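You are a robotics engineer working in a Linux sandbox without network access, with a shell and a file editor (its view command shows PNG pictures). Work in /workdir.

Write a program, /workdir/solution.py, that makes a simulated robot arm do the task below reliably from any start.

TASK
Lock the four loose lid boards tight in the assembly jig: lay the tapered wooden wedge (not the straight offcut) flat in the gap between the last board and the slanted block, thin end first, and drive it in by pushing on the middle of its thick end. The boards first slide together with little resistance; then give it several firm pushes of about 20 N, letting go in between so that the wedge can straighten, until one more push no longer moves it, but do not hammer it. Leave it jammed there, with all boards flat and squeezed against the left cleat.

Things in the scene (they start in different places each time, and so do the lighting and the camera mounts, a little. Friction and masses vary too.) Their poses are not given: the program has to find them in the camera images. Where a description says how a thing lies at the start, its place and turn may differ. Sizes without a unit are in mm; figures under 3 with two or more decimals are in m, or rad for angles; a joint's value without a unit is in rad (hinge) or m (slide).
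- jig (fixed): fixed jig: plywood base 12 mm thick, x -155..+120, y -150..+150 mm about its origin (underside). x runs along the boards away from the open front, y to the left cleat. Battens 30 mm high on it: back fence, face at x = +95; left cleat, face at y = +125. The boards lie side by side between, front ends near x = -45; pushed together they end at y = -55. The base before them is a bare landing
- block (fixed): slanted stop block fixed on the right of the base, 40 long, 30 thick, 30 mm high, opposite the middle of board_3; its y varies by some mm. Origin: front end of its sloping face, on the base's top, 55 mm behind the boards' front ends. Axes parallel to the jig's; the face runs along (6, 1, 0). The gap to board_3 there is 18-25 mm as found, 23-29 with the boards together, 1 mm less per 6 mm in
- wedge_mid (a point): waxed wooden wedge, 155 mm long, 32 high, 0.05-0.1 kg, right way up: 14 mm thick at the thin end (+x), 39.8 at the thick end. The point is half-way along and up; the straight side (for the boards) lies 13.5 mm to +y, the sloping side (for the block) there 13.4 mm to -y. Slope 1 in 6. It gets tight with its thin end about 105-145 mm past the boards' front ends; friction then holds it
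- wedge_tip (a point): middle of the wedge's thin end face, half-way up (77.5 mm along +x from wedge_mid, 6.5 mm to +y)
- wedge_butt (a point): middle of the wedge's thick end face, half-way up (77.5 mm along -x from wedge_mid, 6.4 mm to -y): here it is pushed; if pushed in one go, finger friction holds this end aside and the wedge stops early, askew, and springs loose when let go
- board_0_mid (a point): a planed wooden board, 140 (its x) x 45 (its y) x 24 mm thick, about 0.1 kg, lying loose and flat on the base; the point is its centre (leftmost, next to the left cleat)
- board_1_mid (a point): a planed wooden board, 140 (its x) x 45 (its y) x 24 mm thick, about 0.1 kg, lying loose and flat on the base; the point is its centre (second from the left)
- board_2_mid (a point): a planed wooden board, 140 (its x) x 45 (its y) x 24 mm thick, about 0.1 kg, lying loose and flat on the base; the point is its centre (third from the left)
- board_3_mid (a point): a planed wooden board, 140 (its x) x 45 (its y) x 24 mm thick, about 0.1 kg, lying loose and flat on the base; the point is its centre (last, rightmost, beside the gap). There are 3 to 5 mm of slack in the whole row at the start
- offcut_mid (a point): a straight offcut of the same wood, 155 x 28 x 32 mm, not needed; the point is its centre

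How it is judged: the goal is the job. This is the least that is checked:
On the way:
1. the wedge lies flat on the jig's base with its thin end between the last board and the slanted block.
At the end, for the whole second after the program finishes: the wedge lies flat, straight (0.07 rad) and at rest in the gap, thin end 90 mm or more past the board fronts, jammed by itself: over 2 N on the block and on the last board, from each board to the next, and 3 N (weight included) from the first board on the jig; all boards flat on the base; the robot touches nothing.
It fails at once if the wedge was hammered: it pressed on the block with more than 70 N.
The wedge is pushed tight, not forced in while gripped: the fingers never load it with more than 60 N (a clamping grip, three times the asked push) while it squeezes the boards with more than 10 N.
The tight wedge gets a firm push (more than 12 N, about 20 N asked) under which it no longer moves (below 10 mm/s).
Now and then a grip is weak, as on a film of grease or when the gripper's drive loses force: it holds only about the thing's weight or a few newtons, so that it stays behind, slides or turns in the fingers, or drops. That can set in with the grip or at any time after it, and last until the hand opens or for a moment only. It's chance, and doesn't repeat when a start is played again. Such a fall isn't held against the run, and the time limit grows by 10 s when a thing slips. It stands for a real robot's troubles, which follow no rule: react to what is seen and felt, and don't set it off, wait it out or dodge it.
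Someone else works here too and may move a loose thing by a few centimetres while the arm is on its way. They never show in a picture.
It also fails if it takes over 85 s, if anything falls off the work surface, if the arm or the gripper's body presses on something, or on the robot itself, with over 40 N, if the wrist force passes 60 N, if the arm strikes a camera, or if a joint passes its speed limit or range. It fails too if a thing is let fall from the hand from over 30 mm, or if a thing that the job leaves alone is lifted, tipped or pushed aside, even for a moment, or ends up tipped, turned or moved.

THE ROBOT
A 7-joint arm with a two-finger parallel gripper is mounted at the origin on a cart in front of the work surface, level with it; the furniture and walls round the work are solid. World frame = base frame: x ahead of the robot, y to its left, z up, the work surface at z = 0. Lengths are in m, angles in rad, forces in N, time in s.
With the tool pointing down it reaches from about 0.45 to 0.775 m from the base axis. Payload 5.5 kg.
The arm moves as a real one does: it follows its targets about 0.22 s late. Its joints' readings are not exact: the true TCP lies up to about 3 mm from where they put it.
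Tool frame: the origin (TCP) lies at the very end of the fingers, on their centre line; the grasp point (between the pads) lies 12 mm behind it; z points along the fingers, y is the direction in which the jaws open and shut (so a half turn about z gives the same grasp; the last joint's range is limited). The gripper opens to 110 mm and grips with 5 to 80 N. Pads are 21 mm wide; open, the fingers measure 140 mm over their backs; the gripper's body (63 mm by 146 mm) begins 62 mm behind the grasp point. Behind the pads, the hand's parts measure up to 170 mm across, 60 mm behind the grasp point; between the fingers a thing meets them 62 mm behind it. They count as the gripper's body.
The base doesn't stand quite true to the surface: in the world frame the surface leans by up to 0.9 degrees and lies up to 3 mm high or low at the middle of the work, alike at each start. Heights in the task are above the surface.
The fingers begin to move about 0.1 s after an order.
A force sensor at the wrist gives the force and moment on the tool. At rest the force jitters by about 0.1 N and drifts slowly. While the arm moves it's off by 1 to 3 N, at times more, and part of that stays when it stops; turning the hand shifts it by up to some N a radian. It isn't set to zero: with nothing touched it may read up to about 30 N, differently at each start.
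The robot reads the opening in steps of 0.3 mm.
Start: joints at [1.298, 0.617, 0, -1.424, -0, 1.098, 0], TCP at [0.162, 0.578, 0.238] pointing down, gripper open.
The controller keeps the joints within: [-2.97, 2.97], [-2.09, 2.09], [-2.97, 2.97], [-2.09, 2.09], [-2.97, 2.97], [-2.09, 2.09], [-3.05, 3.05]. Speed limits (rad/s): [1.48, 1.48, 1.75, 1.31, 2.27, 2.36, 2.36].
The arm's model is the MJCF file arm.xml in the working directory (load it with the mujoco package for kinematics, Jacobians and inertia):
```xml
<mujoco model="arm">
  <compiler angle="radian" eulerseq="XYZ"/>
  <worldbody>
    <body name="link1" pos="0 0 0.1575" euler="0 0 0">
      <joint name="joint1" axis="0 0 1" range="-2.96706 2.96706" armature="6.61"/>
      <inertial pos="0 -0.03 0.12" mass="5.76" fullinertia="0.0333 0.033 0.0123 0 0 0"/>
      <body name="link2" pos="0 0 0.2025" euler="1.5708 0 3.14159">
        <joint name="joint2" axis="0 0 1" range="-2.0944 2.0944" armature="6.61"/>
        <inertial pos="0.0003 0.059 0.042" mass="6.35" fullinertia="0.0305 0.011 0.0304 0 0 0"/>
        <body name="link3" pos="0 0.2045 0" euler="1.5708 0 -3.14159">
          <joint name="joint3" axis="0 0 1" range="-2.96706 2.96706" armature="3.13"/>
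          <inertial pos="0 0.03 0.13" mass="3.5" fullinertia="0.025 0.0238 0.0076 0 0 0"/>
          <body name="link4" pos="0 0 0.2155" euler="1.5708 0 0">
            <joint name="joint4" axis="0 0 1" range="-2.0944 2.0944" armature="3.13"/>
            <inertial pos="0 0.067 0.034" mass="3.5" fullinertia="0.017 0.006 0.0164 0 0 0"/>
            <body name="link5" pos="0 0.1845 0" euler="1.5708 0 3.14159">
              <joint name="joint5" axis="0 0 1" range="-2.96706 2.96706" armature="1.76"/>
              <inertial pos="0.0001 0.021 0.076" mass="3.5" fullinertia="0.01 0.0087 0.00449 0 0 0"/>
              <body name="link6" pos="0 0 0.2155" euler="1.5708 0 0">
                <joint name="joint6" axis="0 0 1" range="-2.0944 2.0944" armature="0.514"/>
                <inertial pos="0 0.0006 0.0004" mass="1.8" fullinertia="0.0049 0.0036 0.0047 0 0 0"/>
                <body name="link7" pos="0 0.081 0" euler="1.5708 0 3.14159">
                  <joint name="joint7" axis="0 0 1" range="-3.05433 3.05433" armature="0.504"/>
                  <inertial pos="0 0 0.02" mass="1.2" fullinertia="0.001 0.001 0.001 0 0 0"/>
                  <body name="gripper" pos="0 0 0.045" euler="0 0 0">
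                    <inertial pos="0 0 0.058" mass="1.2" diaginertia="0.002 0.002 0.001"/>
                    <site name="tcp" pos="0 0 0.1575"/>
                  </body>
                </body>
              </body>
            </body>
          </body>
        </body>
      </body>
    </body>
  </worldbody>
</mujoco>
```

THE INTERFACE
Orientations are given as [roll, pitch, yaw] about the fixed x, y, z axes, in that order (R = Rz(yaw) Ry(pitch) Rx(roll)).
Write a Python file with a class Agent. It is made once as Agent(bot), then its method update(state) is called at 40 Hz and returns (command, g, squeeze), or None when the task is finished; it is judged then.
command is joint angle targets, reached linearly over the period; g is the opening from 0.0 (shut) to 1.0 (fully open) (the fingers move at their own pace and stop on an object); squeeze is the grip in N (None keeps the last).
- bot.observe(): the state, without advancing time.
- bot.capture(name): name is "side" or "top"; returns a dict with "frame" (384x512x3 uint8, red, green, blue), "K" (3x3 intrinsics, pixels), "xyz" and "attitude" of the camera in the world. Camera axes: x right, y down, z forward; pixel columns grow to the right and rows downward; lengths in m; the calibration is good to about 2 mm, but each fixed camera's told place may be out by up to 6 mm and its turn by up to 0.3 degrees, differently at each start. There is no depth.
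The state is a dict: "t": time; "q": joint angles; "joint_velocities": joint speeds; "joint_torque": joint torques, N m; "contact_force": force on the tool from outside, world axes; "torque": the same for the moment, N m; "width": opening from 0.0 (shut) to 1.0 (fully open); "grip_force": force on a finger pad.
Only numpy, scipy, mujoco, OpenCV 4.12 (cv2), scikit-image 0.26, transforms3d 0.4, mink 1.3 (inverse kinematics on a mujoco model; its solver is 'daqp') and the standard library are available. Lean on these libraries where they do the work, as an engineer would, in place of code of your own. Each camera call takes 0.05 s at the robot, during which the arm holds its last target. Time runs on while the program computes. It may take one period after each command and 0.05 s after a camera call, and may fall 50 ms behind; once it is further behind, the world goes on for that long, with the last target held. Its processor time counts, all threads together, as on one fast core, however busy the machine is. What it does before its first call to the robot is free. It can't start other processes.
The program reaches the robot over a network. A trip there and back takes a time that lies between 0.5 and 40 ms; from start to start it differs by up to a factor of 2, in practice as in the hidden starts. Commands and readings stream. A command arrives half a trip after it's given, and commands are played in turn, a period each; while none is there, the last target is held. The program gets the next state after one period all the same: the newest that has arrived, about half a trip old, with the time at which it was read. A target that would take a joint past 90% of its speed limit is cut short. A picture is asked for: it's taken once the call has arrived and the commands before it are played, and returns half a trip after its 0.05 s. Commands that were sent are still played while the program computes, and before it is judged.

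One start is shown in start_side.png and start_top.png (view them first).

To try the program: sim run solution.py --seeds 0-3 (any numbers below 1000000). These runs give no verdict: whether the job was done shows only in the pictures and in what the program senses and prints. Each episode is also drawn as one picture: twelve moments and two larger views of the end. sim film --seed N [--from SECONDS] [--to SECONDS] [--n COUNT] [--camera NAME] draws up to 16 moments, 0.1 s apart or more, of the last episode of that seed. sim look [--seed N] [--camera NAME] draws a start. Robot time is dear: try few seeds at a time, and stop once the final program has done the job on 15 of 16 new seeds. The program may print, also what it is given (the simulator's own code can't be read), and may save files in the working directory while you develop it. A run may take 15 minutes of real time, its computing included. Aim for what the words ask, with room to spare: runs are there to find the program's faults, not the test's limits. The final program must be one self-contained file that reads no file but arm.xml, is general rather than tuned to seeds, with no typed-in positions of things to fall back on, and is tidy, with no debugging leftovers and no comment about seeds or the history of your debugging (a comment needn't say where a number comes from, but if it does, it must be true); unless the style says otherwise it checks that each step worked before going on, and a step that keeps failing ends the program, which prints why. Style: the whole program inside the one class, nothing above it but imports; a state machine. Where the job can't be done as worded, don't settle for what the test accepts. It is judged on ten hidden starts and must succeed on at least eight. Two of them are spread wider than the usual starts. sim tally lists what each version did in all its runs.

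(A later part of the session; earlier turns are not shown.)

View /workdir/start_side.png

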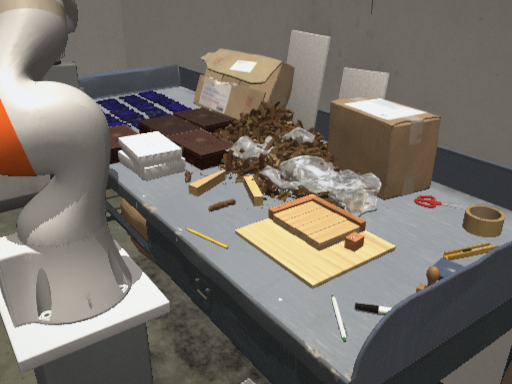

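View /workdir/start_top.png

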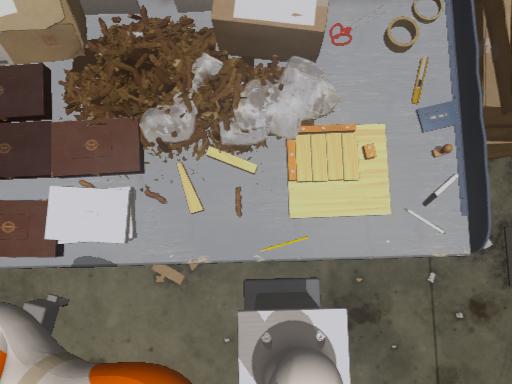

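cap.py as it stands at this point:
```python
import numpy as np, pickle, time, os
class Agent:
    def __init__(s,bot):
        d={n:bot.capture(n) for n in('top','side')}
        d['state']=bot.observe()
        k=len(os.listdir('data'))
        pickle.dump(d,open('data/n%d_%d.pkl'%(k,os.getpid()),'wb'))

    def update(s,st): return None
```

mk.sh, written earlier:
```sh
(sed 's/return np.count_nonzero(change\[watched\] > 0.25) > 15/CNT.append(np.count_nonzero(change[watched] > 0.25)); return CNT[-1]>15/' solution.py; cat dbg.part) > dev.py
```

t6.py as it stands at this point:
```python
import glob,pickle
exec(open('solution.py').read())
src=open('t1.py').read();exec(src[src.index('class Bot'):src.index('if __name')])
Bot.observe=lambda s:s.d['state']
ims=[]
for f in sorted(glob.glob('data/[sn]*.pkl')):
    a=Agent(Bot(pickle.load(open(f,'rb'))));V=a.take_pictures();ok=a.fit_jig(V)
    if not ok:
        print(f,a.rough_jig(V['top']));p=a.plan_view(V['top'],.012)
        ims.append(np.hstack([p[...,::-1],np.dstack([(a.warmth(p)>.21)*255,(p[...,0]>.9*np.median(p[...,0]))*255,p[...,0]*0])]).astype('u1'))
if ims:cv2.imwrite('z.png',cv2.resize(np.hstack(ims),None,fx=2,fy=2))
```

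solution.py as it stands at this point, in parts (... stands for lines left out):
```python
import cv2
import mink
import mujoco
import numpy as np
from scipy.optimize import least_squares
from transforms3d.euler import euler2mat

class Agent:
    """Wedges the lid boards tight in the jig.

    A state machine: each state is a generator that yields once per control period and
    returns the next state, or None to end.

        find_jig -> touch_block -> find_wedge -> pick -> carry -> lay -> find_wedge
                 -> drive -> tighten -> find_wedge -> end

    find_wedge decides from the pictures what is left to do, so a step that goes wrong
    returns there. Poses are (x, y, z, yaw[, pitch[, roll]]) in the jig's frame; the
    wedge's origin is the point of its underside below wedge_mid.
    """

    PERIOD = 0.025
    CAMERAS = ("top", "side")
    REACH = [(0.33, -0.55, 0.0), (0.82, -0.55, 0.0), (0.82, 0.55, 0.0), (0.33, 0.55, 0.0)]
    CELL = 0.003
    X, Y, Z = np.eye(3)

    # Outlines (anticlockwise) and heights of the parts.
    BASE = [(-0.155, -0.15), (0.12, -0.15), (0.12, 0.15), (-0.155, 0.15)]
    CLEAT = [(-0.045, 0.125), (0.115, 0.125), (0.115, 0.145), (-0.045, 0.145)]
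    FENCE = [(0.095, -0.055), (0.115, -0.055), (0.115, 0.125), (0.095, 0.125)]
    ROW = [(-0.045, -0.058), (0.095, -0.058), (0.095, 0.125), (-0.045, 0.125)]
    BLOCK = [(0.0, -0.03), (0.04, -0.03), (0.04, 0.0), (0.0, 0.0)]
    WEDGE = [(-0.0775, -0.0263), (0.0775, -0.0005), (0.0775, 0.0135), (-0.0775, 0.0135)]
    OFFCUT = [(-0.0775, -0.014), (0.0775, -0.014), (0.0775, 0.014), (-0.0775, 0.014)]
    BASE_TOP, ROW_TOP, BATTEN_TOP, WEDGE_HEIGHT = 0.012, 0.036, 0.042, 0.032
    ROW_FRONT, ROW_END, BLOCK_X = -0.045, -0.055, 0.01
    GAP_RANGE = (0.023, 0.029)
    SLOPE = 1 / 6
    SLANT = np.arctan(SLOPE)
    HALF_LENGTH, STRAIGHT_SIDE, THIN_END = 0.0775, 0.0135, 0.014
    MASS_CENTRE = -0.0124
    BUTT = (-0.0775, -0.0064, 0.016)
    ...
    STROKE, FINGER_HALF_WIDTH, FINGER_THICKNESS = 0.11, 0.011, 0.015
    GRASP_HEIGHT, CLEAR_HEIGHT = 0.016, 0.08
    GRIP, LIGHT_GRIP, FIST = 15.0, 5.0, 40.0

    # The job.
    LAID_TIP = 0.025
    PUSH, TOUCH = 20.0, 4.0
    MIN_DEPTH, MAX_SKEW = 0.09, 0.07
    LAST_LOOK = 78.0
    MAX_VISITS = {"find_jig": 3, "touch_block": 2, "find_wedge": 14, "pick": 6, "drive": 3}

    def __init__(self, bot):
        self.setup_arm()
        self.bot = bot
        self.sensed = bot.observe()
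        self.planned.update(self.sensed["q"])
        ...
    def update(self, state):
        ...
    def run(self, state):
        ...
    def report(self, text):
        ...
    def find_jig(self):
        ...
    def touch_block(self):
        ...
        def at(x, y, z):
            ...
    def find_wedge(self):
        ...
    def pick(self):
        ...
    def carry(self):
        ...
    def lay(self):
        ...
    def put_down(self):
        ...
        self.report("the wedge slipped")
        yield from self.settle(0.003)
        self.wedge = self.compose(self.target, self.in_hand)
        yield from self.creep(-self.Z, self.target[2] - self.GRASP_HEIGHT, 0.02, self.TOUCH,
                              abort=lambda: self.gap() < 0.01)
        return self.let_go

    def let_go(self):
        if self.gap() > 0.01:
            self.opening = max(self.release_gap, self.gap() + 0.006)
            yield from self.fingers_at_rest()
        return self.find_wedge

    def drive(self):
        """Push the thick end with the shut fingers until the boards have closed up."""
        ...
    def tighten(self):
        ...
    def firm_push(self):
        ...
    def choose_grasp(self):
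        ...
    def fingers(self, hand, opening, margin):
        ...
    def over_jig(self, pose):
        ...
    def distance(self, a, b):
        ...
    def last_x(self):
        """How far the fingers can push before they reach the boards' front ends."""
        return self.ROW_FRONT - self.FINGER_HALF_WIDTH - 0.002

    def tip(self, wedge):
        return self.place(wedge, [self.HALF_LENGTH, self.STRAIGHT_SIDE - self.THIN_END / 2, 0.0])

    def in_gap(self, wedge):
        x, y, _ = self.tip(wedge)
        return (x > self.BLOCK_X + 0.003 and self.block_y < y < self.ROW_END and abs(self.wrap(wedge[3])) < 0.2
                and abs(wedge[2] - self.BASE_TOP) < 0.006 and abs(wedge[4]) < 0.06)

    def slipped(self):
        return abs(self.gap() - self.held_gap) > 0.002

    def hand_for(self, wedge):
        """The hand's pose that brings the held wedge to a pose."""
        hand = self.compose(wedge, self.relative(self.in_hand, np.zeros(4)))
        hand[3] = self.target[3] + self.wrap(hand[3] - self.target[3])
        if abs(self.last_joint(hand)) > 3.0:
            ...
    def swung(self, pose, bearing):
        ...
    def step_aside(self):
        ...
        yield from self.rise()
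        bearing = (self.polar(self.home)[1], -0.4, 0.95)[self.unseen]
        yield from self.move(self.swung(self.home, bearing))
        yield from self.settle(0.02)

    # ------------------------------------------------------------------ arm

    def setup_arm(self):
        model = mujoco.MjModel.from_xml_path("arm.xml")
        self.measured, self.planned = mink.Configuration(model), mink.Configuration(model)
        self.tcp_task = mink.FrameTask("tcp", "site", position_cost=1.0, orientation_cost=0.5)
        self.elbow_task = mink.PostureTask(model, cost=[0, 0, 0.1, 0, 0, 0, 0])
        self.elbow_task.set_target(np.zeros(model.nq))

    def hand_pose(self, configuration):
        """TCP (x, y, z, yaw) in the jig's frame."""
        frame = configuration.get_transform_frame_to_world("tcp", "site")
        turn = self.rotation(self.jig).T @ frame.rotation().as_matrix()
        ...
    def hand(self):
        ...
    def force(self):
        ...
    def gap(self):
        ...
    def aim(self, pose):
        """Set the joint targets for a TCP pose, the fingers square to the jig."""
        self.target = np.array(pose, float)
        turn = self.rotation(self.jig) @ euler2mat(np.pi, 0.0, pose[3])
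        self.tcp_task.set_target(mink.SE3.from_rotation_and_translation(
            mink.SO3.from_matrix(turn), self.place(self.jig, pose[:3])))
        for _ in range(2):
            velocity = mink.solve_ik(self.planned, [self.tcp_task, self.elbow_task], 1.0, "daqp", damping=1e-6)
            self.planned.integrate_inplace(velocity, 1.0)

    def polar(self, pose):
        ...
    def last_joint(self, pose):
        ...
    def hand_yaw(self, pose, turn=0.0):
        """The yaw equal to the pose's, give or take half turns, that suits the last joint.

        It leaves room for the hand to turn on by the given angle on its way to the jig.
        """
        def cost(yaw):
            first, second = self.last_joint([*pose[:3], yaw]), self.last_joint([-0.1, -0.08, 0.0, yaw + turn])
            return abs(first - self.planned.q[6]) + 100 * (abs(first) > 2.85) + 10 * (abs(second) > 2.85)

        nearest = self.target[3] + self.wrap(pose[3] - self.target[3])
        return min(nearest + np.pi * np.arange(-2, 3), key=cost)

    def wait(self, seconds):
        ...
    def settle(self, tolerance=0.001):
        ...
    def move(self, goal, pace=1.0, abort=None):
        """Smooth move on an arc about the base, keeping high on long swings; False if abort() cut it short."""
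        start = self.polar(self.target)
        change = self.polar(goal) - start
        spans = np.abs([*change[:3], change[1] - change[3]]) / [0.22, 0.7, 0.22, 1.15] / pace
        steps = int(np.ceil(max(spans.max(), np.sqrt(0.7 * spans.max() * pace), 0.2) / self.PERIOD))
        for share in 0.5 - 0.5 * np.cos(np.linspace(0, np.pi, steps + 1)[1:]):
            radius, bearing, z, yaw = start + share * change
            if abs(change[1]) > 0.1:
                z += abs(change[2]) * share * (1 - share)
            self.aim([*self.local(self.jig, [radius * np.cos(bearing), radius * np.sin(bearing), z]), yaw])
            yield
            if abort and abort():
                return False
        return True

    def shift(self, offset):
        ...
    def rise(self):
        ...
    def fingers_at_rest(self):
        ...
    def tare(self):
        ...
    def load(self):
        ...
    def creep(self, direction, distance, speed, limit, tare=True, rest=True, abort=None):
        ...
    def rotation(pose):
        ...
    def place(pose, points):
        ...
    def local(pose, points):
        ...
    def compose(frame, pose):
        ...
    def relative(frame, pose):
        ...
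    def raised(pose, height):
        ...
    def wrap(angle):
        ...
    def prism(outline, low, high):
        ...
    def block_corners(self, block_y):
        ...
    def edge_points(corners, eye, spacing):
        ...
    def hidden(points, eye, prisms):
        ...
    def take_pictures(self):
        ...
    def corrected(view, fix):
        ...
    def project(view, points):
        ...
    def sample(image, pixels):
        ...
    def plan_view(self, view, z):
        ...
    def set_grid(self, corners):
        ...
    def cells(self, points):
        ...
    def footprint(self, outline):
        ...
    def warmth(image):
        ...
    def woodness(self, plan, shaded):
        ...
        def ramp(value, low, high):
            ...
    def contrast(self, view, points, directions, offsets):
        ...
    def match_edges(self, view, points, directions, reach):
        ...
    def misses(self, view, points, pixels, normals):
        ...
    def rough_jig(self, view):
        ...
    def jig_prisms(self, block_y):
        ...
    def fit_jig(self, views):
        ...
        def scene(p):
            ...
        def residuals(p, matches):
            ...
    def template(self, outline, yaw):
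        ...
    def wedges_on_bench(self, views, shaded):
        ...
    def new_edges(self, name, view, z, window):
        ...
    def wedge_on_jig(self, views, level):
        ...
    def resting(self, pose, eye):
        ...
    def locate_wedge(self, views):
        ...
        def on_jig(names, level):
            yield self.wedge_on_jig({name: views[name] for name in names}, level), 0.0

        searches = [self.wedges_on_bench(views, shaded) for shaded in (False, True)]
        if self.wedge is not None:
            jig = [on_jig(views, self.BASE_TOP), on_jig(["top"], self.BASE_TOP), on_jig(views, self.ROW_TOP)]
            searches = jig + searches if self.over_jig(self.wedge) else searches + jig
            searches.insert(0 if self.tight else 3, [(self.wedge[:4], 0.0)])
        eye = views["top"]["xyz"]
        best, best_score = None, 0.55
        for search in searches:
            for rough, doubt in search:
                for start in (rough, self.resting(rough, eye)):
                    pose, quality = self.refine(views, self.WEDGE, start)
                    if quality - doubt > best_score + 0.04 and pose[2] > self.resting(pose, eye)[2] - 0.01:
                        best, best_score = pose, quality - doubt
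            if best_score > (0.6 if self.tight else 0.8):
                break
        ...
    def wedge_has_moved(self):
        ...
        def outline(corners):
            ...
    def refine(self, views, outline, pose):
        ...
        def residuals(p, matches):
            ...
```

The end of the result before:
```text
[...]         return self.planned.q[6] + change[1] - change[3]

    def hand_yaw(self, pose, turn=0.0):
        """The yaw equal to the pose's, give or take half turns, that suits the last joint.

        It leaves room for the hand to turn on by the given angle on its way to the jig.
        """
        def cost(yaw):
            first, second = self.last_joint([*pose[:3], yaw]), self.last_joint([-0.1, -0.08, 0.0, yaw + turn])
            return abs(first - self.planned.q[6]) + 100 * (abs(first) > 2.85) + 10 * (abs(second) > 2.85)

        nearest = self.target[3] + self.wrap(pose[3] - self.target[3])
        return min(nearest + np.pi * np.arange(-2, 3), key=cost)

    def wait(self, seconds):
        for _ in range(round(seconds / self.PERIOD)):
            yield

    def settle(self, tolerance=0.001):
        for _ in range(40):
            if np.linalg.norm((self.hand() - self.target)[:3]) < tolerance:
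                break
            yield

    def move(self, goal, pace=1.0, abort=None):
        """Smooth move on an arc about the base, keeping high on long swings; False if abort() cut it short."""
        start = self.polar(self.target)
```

```bash
cd /workdir; python - <<'E'
exec(open('ed.py').read())
rep('''    def setup_arm(self):
        model = mujoco.MjModel.from_xml_path("arm.xml")
        self.measured, self.planned = mink.Configuration(model), mink.Configuration(model)
''','''    def setup_arm(self):
        """Inverse kinematics that stays off the joint limits and, at the edge of its reach, tilts the hand."""
        model = mujoco.MjModel.from_xml_path("arm.xml")
        self.measured, self.planned = mink.Configuration(model), mink.Configuration(model)
        self.limits = [mink.ConfigurationLimit(model, min_distance_from_limits=0.03)]
''')
rep("orientation_cost=0.5","orientation_cost=0.04")
rep('''1.0, "daqp", damping=1e-6)''','''1.0, "daqp",
                                     damping=1e-7, limits=self.limits)''')
rep("self.last_joint([-0.1, -0.08, 0.0, yaw + turn])","self.last_joint([*at_gap, yaw + turn])")
rep("        def cost(yaw):","        at_gap = [self.ROW_FRONT - 0.05, self.ROW_END, 0.0]\n\n        def cost(yaw):")
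rep("    def let_go(self):\n",'    def let_go(self):\n        """Open just enough to free the wedge, if there is one between the fingers."""\n')
rep("    def in_gap(self, wedge):\n",'    def in_gap(self, wedge):\n        """Does the wedge lie flat on the base, thin end between the last board and the block?"""\n')
rep("    def slipped(self):\n",'    def slipped(self):\n        """The wedge is tapered, so sliding along or out of the fingers changes their gap."""\n')
rep("carry -> lay -> find_wedge\n                 -> drive","carry -> lay -> let_go\n                 -> find_wedge -> drive")
rep("    CELL = 0.003\n","    CELL = 0.003  # side of a cell in the plan views\n")
rep("    REACH = [","    # The part of the bench that is searched, in the world frame.\n    REACH = [")
rep("    LAST_LOOK = 78.0\n","    LAST_LOOK = 78.0  # after this time a final look would overrun the limit\n")
save()
E
sh mk.sh; python - <<'E'
import pickle,glob
exec(open('solution.py').read())
class B:
    observe=lambda s:pickle.load(open('data/s0.pkl','rb'))['state']
np.set_printoptions(precision=4,suppress=True)
a=Agent(B());a.target=a.hand_pose(a.planned)
for g in([.5,-.1,.08,0],[.38,-.06,.08,0],[.38,-.06,.02,0],[.45,-.06,.02,0],[.68,.4,.08,0],[.68,.4,.016,0],[.5,0,.08,0]):
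    q=[a.planned.q.copy() for _ in a.move(np.array(g))]
    R=a.planned.get_transform_frame_to_world('tcp','site').rotation().as_matrix()
    print(g,a.hand_pose(a.planned)-g,'tilt',R[:2,2],a.planned.q[[2,3]],(np.abs(np.diff(q,axis=0))/.025/[1.48,1.48,1.75,1.31,2.27,2.36,2.36]).max().round(2))
E
cat > cap2.py <<'E'
class Agent:
    def __init__(s,b): print(b.capture('top')['xyz'])
    def update(s,x): return None
E
sim run cap2.py --seeds 304-307 | grep -A3 seed | grep '\['; python -c "
import pickle,glob;print(pickle.load(open(glob.glob('data/n45*')[0],'rb'))['top']['xyz'])"
```

```text
[0.5, -0.1, 0.08, 0] [-0.      0.0002 -0.0001 -0.0601] tilt [ 0.0153 -0.1253] [ 0.0086 -1.8316] 0.76
[0.38, -0.06, 0.08, 0] [ 0.0008  0.0001 -0.0001 -0.058 ] tilt [-0.1365 -0.0886] [ 0.0066 -2.0644] 0.65
[0.38, -0.06, 0.02, 0] [ 0.0007  0.     -0.0002 -0.0383] tilt [-0.1205 -0.0733] [ 0.0067 -2.0644] 0.33
[0.45, -0.06, 0.02, 0] [-0.      0.0001 -0.     -0.0247] tilt [ 0.0113 -0.0746] [ 0.0058 -1.9746] 0.47
[0.68, 0.4, 0.08, 0] [-0. -0.  0. -0.] tilt [0. 0.] [-0.     -0.5525] 1.09
[0.68, 0.4, 0.016, 0] [-0. -0.  0.  0.] tilt [0. 0.] [ 0.     -0.5314] 0.2
[0.5, 0, 0.08, 0] [-0.      0.0001 -0.     -0.0236] tilt [ 0.0055 -0.0462] [ 0.0033 -1.8351] 1.16
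    [0.34808081 0.05188696 1.37213586]
    [0.35443826 0.04905399 1.37331019]
    [0.36965582 0.04100454 1.37346906]
    [0.37674031 0.04681147 1.38374267]
[0.34808081 0.05188696 1.37213586]
```

```bash
cd /workdir; sed -i 's/\[0.22, 0.7, 0.22, 1.15\]/[0.15, 0.7, 0.22, 1.15]/' solution.py; sh mk.sh; python - <<'E'
import pickle,glob
exec(open('solution.py').read())
class B:
    observe=lambda s:pickle.load(open('data/s0.pkl','rb'))['state']
np.set_printoptions(precision=4,suppress=True)
a=Agent(B());a.target=a.hand_pose(a.planned)
for g in([.5,-.1,.08,0],[.38,-.06,.08,0],[.38,-.06,.02,0],[.45,-.06,.02,0],[.68,.4,.08,0],[.68,.4,.016,0],[.5,0,.08,0]):
    g[3]=-np.pi
    q=[a.planned.q.copy() for _ in a.move(np.array(g))]
    R=a.planned.get_transform_frame_to_world('tcp','site').rotation().as_matrix()
    print(g,(a.hand_pose(a.planned)-g)[:3],'tilt',R[:2,2],a.planned.q[[2,3]],(np.abs(np.diff(q,axis=0))/.025/[1.48,1.48,1.75,1.31,2.27,2.36,2.36]).max().round(2))
E
sim run dev.py --seeds 301,304 | grep -v " end "
```

```text
[0.5, -0.1, 0.08, -3.141592653589793] [-0.  0.  0.] tilt [-0. -0.] [ 0.     -1.8001] 0.74
[0.38, -0.06, 0.08, -3.141592653589793] [ 0.0007 -0.0001  0.    ] tilt [-0.1238  0.0195] [-0.     -2.0644] 0.52
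[0.38, -0.06, 0.02, -3.141592653589793] [ 0.0006 -0.0001 -0.0001] tilt [-0.11    0.0174] [-0.     -2.0644] 0.33
[0.45, -0.06, 0.02, -3.141592653589793] [-0.  0.  0.] tilt [0. 0.] [-0.     -1.9587] 0.41
[0.68, 0.4, 0.08, -3.141592653589793] [-0. -0. -0.] tilt [0. 0.] [-0.     -0.5525] 0.74
[0.68, 0.4, 0.016, -3.141592653589793] [-0. -0.  0.] tilt [0. 0.] [ 0.     -0.5314] 0.2
[0.5, 0, 0.08, -3.141592653589793] [-0.  0.  0.] tilt [-0. -0.] [ 0.     -1.8308] 0.79
seed 301: ran (55.16 s, 1.15 s of it while the program computed)
  peaks (forces smoothed over 0.04 s; joint_speed as a share of its limit): {'wrist_N': 22.2, 'joint_speed': 0.73}; upsets: ['wedge was moved 23 mm at 1.4 s']
  printed:
       locate [-0.0324  0.4295  0.      0.616  -0.    ] [0.91 0.65 0.91 0.91] 1.02s
    runs/225901_2937.pkl
       grasp thick 29.6 open 50.6
       moved False 0
       locate [-0.0509 -0.0723  0.0111  6.2843  0.0085] [0.73 0.54 0.53 0.53 0.49 0.43 0.71 0.72] 1.63s
     50.5 s  pushes gained (mm): 0.16 0.04 0.02
       F 19/0/4 19/-1/5 20/-0/6 20/-1/5 tip by touch 73.5 pred 70.5
       locate [-0.0016 -0.0673  0.0117  0.0267 -0.0051] [0.71 0.71] 0.06s
     53.9 s  done: the wedge is tight, 121 mm past the board fronts
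seed 304: ran (53.1 s, 1.57 s of it while the program computed)
  peaks (forces smoothed over 0.04 s; joint_speed as a share of its limit): {'wrist_N': 25.23, 'joint_speed': 0.73}
  printed:
       locate [ 0.0137  0.2315  0.      6.0982 -0.    ] [0.96 0.87 0.96 0.96] 0.52s
    runs/225889_2938.pkl
       grasp thick 29.6 open 50.6
       moved False 0
       locate [-0.0528 -0.0725  0.012   0.0067  0.0044] [0.8  0.8  0.79 0.79 0.43 0.32 0.79 0.79 0.79 0.98 0.79 0.79] 1.91s
     48.8 s  pushes gained (mm): 0.05 0.04 0.03
       F 19/1/3 19/-1/4 19/-1/4 19/-1/3 tip by touch 71.9 pred 65.7
       locate [-0.0045 -0.0676  0.0115 -0.0002 -0.0037] [0.75 0.75] 0.06s
     51.8 s  done: the wedge is tight, 118 mm past the board fronts
seed 301 drawn, picture: /workdir/pics/film_98_301.png
seed 304 drawn, picture: /workdir/pics/film_98_304.png
2 run
```

```bash
cd /workdir; python - <<'E'
exec(open('ed.py').read())
rep('''            if best_score > (0.6 if self.tight else 0.8):
''','''            as_expected = best is not None and self.wedge is not None and self.distance(best, self.wedge) < 0.012
            if best_score > 0.8 or as_expected:
''')
save()
E
python - <<'E'
import glob,pickle
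exec(open('solution.py').read())
src=open('t1.py').read();exec(src[src.index('class Bot'):src.index('def draw')])
Bot.observe=lambda s:s.d['state'];Q=[]
for f in sorted(glob.glob('data/[sn]*.pkl')):
    a=Agent(Bot(pickle.load(open(f,'rb'))));a.fit_jig(a.take_pictures());V=a.take_pictures()
    Q.append([a.refine(V,a.WEDGE,np.array(p))[1] for p in([0,-.0685,.012,0],[-.052,-.072,.012,0],[-.083,-.082,.012,0])])
print(np.max(Q,0),np.median(Q,0))
E
sim run solution.py --seeds 500-507
```

```text
[0.53781513 0.424      0.35658915] [0.41421569 0.304      0.25968992]
seed 500: ran (57.94 s, 0.66 s of it while the program computed)
  peaks (forces smoothed over 0.04 s; joint_speed as a share of its limit): {'wrist_N': 21.93, 'joint_speed': 0.73}; upsets: ['wedge was moved 22 mm at 15.1 s']
  printed:
     15.9 s  the wedge seems to have been moved
     53.4 s  pushes gained (mm): 0.41 0.07 -0.00
     56.6 s  done: the wedge is tight, 117 mm past the board fronts
seed 501: ran (53.31 s, 0.53 s of it while the program computed)
  peaks (forces smoothed over 0.04 s; joint_speed as a share of its limit): {'wrist_N': 21.99, 'joint_speed': 0.73}
  printed:
     48.7 s  pushes gained (mm): 0.08 0.04 0.03
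     52.0 s  done: the wedge is tight, 108 mm past the board fronts
seed 502: ran (55.63 s, 0.33 s of it while the program computed)
  peaks (forces smoothed over 0.04 s; joint_speed as a share of its limit): {'wrist_N': 22.45, 'joint_speed': 0.73}; upsets: ['wedge was moved 20 mm at 1.5 s']
  printed:
     51.0 s  pushes gained (mm): 0.12 0.02 0.02
     54.3 s  done: the wedge is tight, 138 mm past the board fronts
seed 503: ran (53.32 s, 0.28 s of it while the program computed)
  peaks (forces smoothed over 0.04 s; joint_speed as a share of its limit): {'wrist_N': 22.25, 'joint_speed': 0.73}
  printed:
     48.7 s  pushes gained (mm): 0.06 0.04 0.01
     52.0 s  done: the wedge is tight, 139 mm past the board fronts
seed 504: ran (54.98 s, 0.39 s of it while the program computed)
  peaks (forces smoothed over 0.04 s; joint_speed as a share of its limit): {'wrist_N': 21.88, 'joint_speed': 0.75}
  printed:
     50.2 s  pushes gained (mm): 0.01 0.02 0.02
     53.7 s  done: the wedge is tight, 112 mm past the board fronts
seed 505: ran (53.73 s, 0.36 s of it while the program computed)
  peaks (forces smoothed over 0.04 s; joint_speed as a share of its limit): {'wrist_N': 22.63, 'joint_speed': 0.74}
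  printed:
     49.3 s  pushes gained (mm): 0.11 0.02 0.02
     52.4 s  done: the wedge is tight, 124 mm past the board fronts
seed 506: ran (52.53 s, 0.37 s of it while the program computed)
  peaks (forces smoothed over 0.04 s; joint_speed as a share of its limit): {'wrist_N': 21.71, 'joint_speed': 0.73}; upsets: ['wedge was moved 34 mm at 1.6 s']
  printed:
     47.8 s  pushes gained (mm): 0.05 0.02 0.02
     51.2 s  done: the wedge is tight, 124 mm past the board fronts
seed 507: ran (53.53 s, 0.46 s of it while the program computed)
  peaks (forces smoothed over 0.04 s; joint_speed as a share of its limit): {'wrist_N': 22.17, 'joint_speed': 0.73}
  printed:
     48.9 s  pushes gained (mm): 0.02 0.02 0.01
     52.2 s  done: the wedge is tight, 139 mm past the board fronts
seed 500 drawn, picture: /workdir/pics/film_106_500.png
seed 501 drawn, picture: /workdir/pics/film_106_501.png
seed 502 drawn, picture: /workdir/pics/film_106_502.png
seed 503 drawn, picture: /workdir/pics/film_106_503.png
seed 504 drawn, picture: /workdir/pics/film_106_504.png
seed 505 drawn, picture: /workdir/pics/film_106_505.png
seed 506 drawn, picture: /workdir/pics/film_106_506.png
seed 507 drawn, picture: /workdir/pics/film_106_507.png
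8 run
```

```bash
cd /workdir; sim run solution.py --seeds 508-515 | grep -v drawn; sim tally solution.py; python - <<'E'
import cv2,glob,numpy as np
ims=[]
for s in range(500,516):
    im=cv2.imread(sorted(glob.glob(f'pics/film_*_{s}.png'))[-1]);c=cv2.resize(im[790:970,210:500],None,fx=1.6,fy=1.6,interpolation=cv2.INTER_CUBIC)
    c=cv2.convertScaleAbs(c,alpha=1.2);cv2.putText(c,str(s),(4,280),0,.7,(0,0,255),2);ims.append(c)
cv2.imwrite('z.png',np.vstack([np.hstack(ims[i:i+4]) for i in range(0,16,4)]))
E
```

View /workdir/z.png

```text
seed 508: ran (22.35 s, 2.73 s of it while the program computed)
  peaks (forces smoothed over 0.04 s; joint_speed as a share of its limit): {'wrist_N': 23.41, 'joint_speed': 0.73}
  printed:
     14.3 s  the wedge is not seen
     18.0 s  the wedge is not seen
     21.0 s  the wedge is not seen, giving up
seed 509: ran (53.32 s, 0.42 s of it while the program computed)
  peaks (forces smoothed over 0.04 s; joint_speed as a share of its limit): {'wrist_N': 22.31, 'joint_speed': 0.73}
  printed:
     48.7 s  pushes gained (mm): 0.04 0.02 0.00
     52.0 s  done: the wedge is tight, 137 mm past the board fronts
seed 510: ran (67.56 s, 2.58 s of it while the program computed)
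  peaks (forces smoothed over 0.04 s; joint_speed as a share of its limit): {'wrist_N': 22.28, 'joint_speed': 0.74}
  printed:
     14.0 s  the wedge is not seen
     24.0 s  bad grip: the fingers are 24.5 mm apart
     63.2 s  pushes gained (mm): 0.02 0.03 0.01
     66.2 s  done: the wedge is tight, 141 mm past the board fronts
seed 511: ran (56.02 s, 0.47 s of it while the program computed)
  peaks (forces smoothed over 0.04 s; joint_speed as a share of its limit): {'wrist_N': 22.49, 'joint_speed': 0.75}
  printed:
     51.4 s  pushes gained (mm): 0.07 0.03 0.02
     54.7 s  done: the wedge is tight, 125 mm past the board fronts
seed 512: ran (55.18 s, 0.33 s of it while the program computed)
  peaks (forces smoothed over 0.04 s; joint_speed as a share of its limit): {'wrist_N': 22.56, 'joint_speed': 0.73}
  printed:
     50.5 s  pushes gained (mm): 0.17 0.02 0.01
     53.9 s  done: the wedge is tight, 132 mm past the board fronts
seed 513: ran (54.42 s, 0.39 s of it while the program computed)
  peaks (forces smoothed over 0.04 s; joint_speed as a share of its limit): {'wrist_N': 21.91, 'joint_speed': 0.74}; upsets: ['wedge was moved 31 mm at 1.5 s']
  printed:
     49.7 s  pushes gained (mm): 0.02 0.02 0.02
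     53.1 s  done: the wedge is tight, 120 mm past the board fronts
seed 514: ran (52.79 s, 0.39 s of it while the program computed)
  peaks (forces smoothed over 0.04 s; joint_speed as a share of its limit): {'wrist_N': 21.26, 'joint_speed': 0.74}
  printed:
     48.3 s  pushes gained (mm): 0.04 0.02 0.02
     51.5 s  done: the wedge is tight, 114 mm past the board fronts
seed 515: ran (52.12 s, 0.53 s of it while the program computed)
  peaks (forces smoothed over 0.04 s; joint_speed as a share of its limit): {'wrist_N': 22.25, 'joint_speed': 0.73}
  printed:
     47.3 s  pushes gained (mm): 0.04 0.00 0.01
     50.8 s  done: the wedge is tight, 117 mm past the board fronts
8 run
versions 1-6: 72 runs
version 7, dev.py: 4 runs, on seeds 2,5-7; peak wrist force 24 N, highest fall 0 mm, largest shift of a thing to be left alone 0 mm
version 8, dev2.py: 2 runs, on seeds 102,110; peak wrist force 22 N, highest fall 0 mm, largest shift of a thing to be left alone 0 mm
version 9, dev.py: 6 runs, on seeds 105-106,109,115,123,125; peak wrist force 23 N, highest fall 0 mm, largest shift of a thing to be left alone 0 mm
version 10, i200.py: 1 runs, on seeds 200; peak wrist force 22 N, highest fall 0 mm, largest shift of a thing to be left alone 0 mm
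version 11, i201.py: 1 runs, on seeds 201; peak wrist force 22 N, highest fall 40 mm, largest shift of a thing to be left alone 0 mm
version 12, i202.py: 1 runs, on seeds 202; peak wrist force 22 N, highest fall 12 mm, largest shift of a thing to be left alone 0 mm
version 13, i203.py: 1 runs, on seeds 203; peak wrist force 21 N, highest fall 0 mm, largest shift of a thing to be left alone 0 mm
version 14, dev.py: 3 runs, on seeds 203,301,318; peak wrist force 23 N, highest fall 0 mm, largest shift of a thing to be left alone 0 mm
version 15, i1.py: 1 runs, on seeds 311; peak wrist force 22 N, highest fall 0 mm, largest shift of a thing to be left alone 0 mm
version 16, cap2.py: 4 runs, on seeds 304-307; peak wrist force 0 N, highest fall 0 mm, largest shift of a thing to be left alone 0 mm
version 17, dev.py: 2 runs, on seeds 301,304; peak wrist force 25 N, highest fall 0 mm, largest shift of a thing to be left alone 0 mm
version 18, solution.py as it stands: 16 runs, on seeds 500-515; peak wrist force 23 N, highest fall 0 mm, largest shift of a thing to be left alone 0 mm
```

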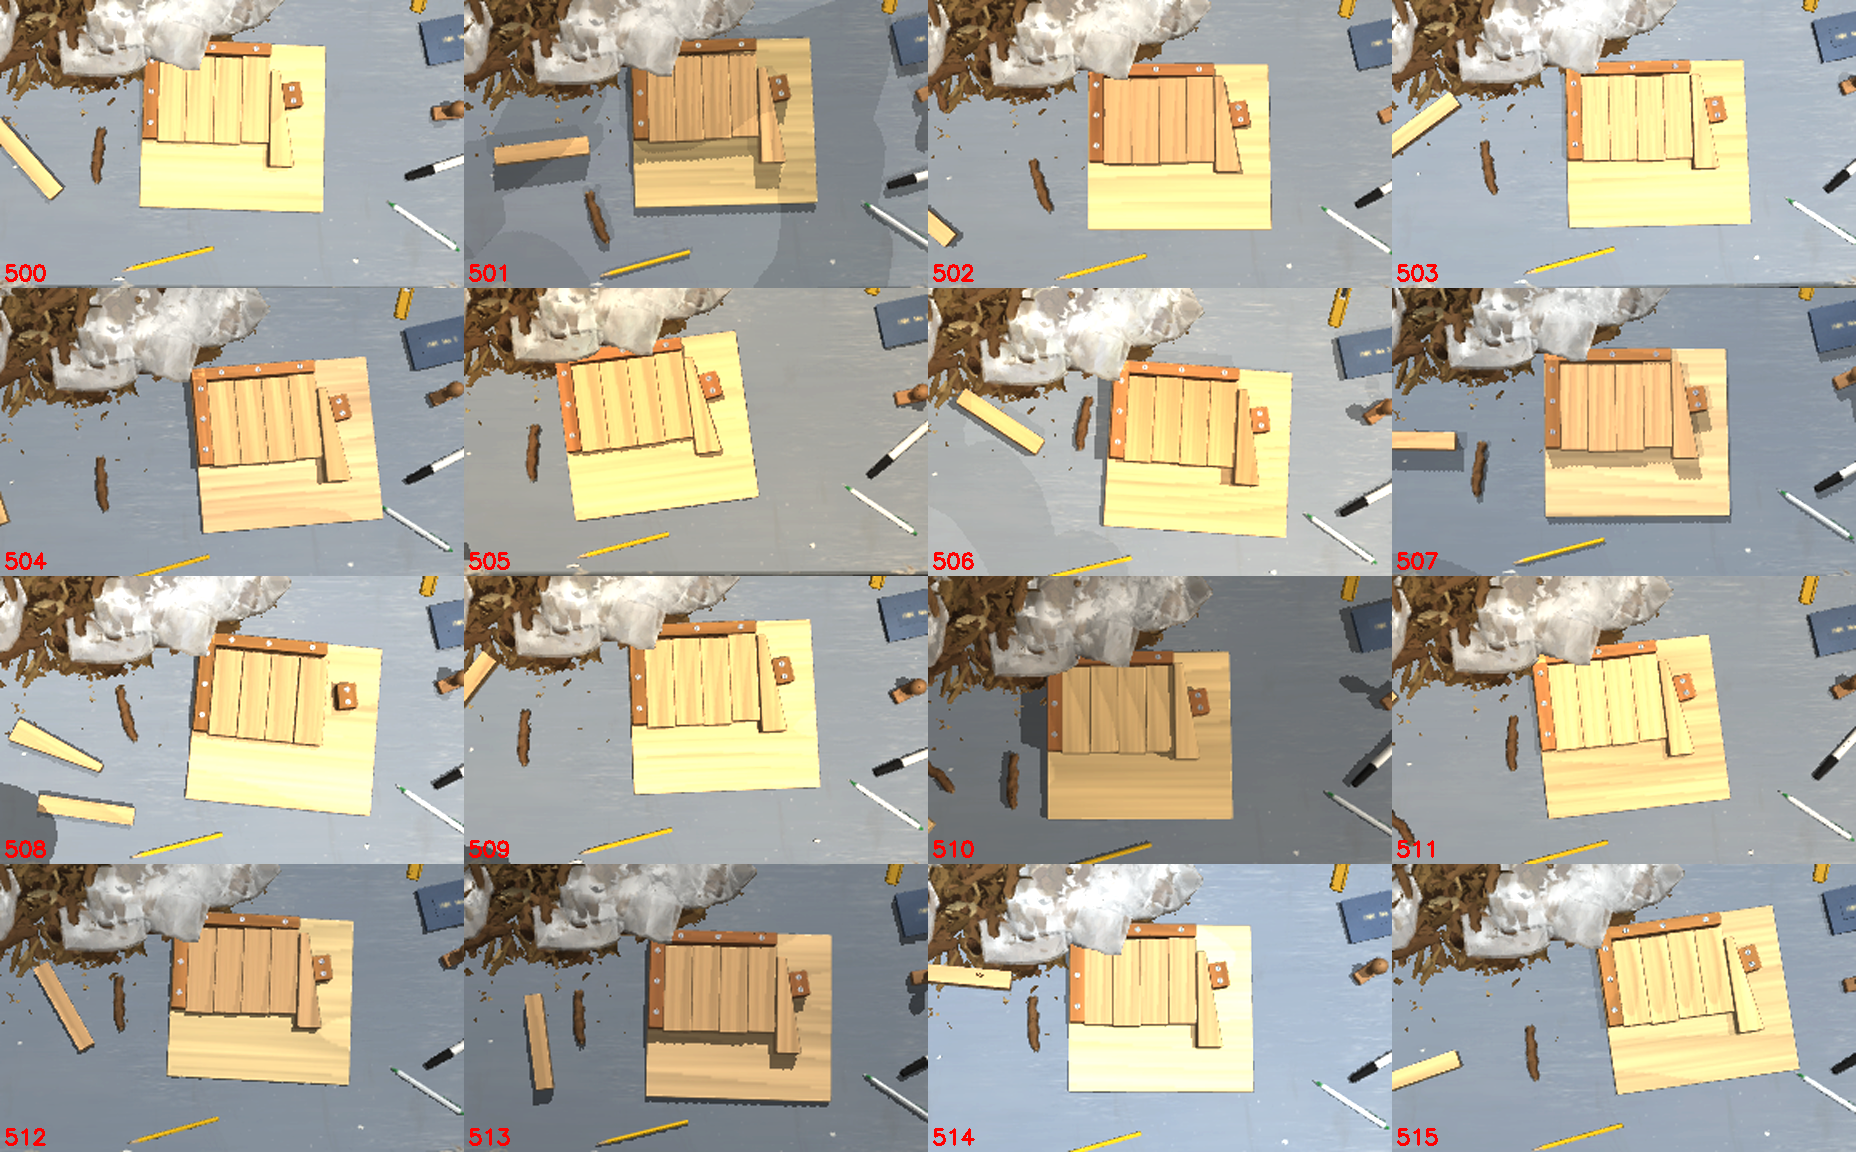

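```bash
cd /workdir; cp solution.py v18.py; sim run cap.py --seeds 508 >/dev/null; sim run cap.py --seeds 510 >/dev/null; ls -t data | head -2; sh mk.sh; sed -i 's/^\( *\)wedge, offcut = fits/\1wedge, offcut = fits;print("   core",shaded,round(strength,2),wedge,offcut[0])/' dev.py; cat > t8.py <<'E'
import glob
exec(open('dev.py').read())
src=open('t1.py').read();exec(src[src.index('class Bot'):src.index('if __name')])
Bot.observe=lambda s:s.d['state'];ims=[]
for f in glob.glob('data/n65_*')+glob.glob('data/n66_*'):
    a=Agent(Bot(pickle.load(open(f,'rb'))));a.keep=lambda *k:0;a.dump=lambda:0
    a.fit_jig(a.take_pictures());V=a.take_pictures();print(a.jig,a.wood_green,a.wood_warmth);a.locate_wedge(V)
    I=V['top']['image'][90:280,100:430]
    ims.append(np.hstack([I[...,::-1]]+[np.dstack([a.woodness(I,k)*255]*3) for k in(0,1)]).astype('u1'))
cv2.imwrite('z.png',cv2.resize(np.vstack(ims),None,fx=2,fy=2))
E
python t8.py
```

View /workdir/z.png

```text
n66_3304.pkl
n65_3292.pkl
[ 0.5642 -0.1571 -0.0015 -0.0875 -0.0021  0.0067] 181.0625 0.32735538
   core False 1.0 [ 0.6719 -0.203   0.3071  0.      4.5379] 0.8887832164764404
   core False 1.0 [ 0.8437 -0.11    0.3641  0.      4.3284] 0.6997991800308228
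   core False 0.89 [ 0.3828  0.265  -0.2239  0.      2.8798] 0.43311020731925964
   core True 1.0 [ 0.6616 -0.203   0.3071  0.      4.5553] 0.8385757803916931
   core True 1.0 [ 0.8354 -0.11    0.3641  0.      4.3284] 0.6944957971572876
   core True 1.0 [0.2781 0.121  0.4031 0.     3.6652] 0.23193323612213135
   core True 0.99 [0.356  0.148  0.3341 0.     2.8274] 0.30177491903305054
   core True 0.97 [0.2998 0.226  0.3461 0.     3.0194] 0.2931939661502838
   core True 0.96 [0.405  0.025  0.3431 0.     4.66  ] 0.40583789348602295
   locate [-0.1084  0.3637  0.      4.2865 -0.    ] [0.6  0.57 0.6  0.6  0.6  0.57 0.6  0.6 ] 1.41s
[ 0.5529 -0.0347 -0.0028 -0.0173 -0.0015  0.0036] 175.57764 0.3693064
   core False 1.0 [ 0.6977 -0.012   0.26    0.      2.8274] 0.632680356502533
   core False 1.0 [ 0.6771 -0.12    0.401   0.      0.7505] 0.8211395144462585
   core False 0.95 [ 0.4482  0.264  -0.358   0.      2.8274] 0.4806195795536041
   core False 0.75 [0.6699 0.009  0.254  0.     2.8623] 0.6504243612289429
   core False 0.66 [0.172  0.186  0.23   0.     4.9916] 0.16504421830177307
   locate [ 0.0106  0.2549  0.      2.8556 -0.    ] [0.7  0.78 0.7  0.7  0.93 0.77 0.93 0.93] 0.84s
```

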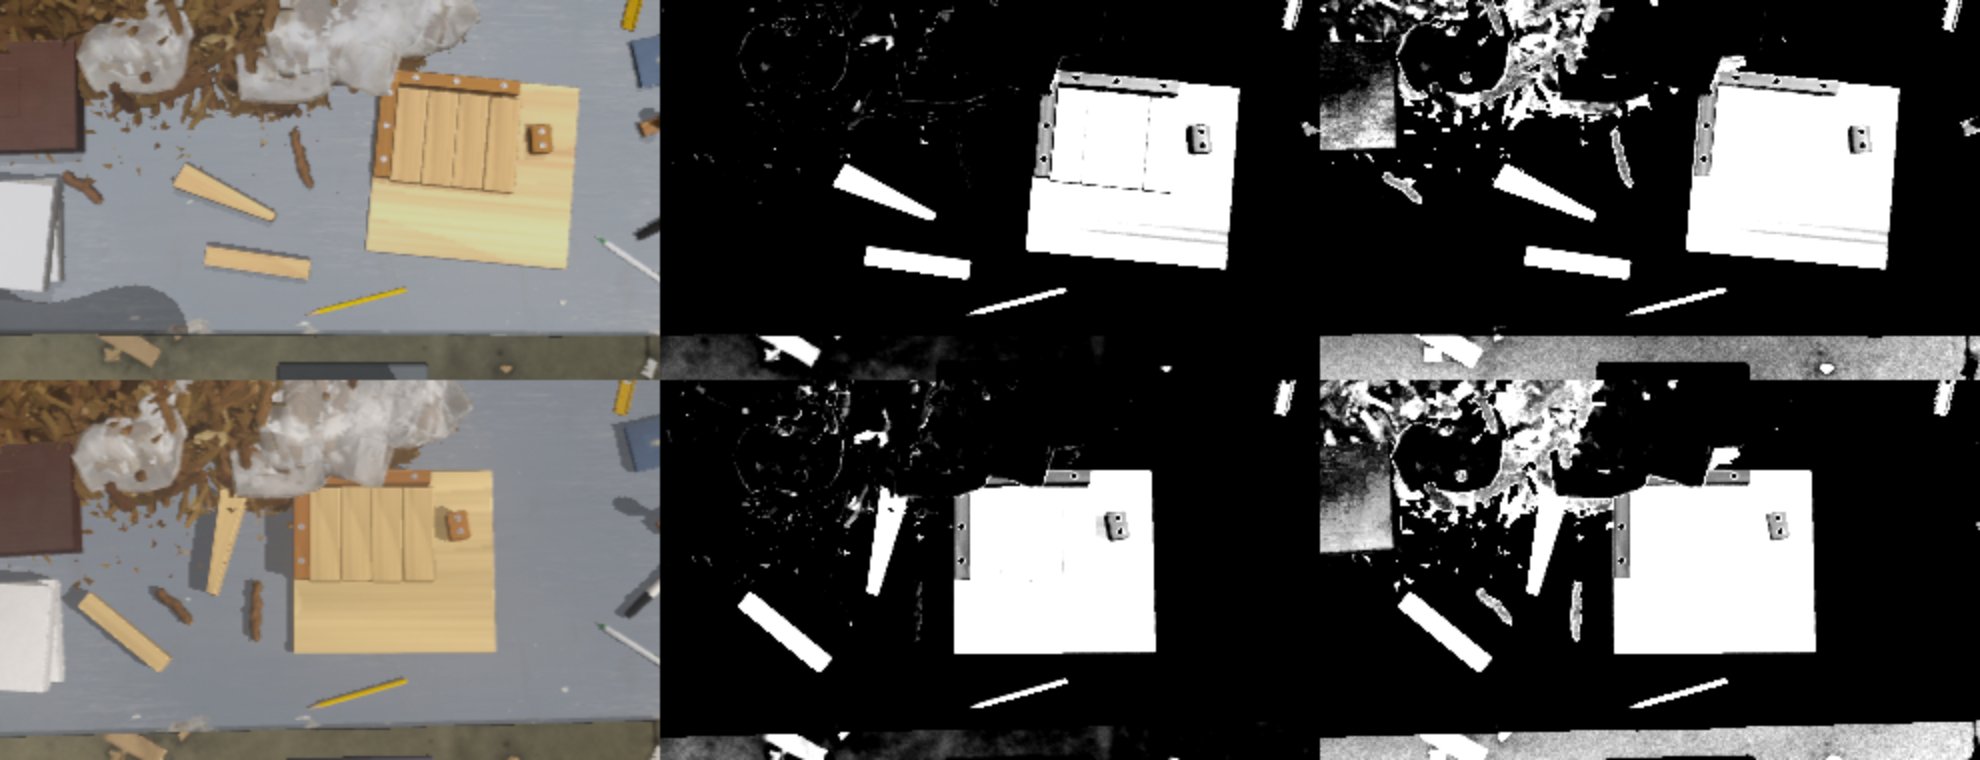

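```bash
cd /workdir; cat > t9.py <<'E'
import glob,pickle
exec(open('solution.py').read())
np.set_printoptions(precision=4,suppress=True)
src=open('t1.py').read();exec(src[src.index('class Bot'):src.index('if __name')])
Bot.observe=lambda s:s.d['state'];ims=[]
for f in glob.glob('data/n65_*')+glob.glob('data/n66_*'):
    a=Agent(Bot(pickle.load(open(f,'rb'))));a.fit_jig(a.take_pictures());V=a.take_pictures();p=a.locate_wedge(V)
    print([a.refine({n:V[n]},a.WEDGE,p) for n in V])
    ims.append(np.hstack([draw(a,V[n],[a.place(p,a.prism(a.WEDGE,0,.032))],p[:3]+[0,0,.016],50,5) for n in V]+[draw(a,V['side'],a.prisms,np.array([-.02,0,.02]),83,3)[np.r_[0:498,0,0]]]))
cv2.imwrite('z.png',np.vstack(ims))
E
python t9.py
```

View /workdir/z.png

```text
[(array([-0.1087,  0.3646, -0.0021,  4.2989, -0.0085]), np.float64(1.0)), (array([-0.0998,  0.3682,  0.0004,  4.1974, -0.0115]), np.float64(0.625))]
[(array([ 0.005 ,  0.256 ,  0.0008,  2.8512, -0.0016]), np.float64(0.9565217391304348)), (array([ 0.0159,  0.2624, -0.0011,  2.8468,  0.0012]), np.float64(0.9358974358974359))]
```

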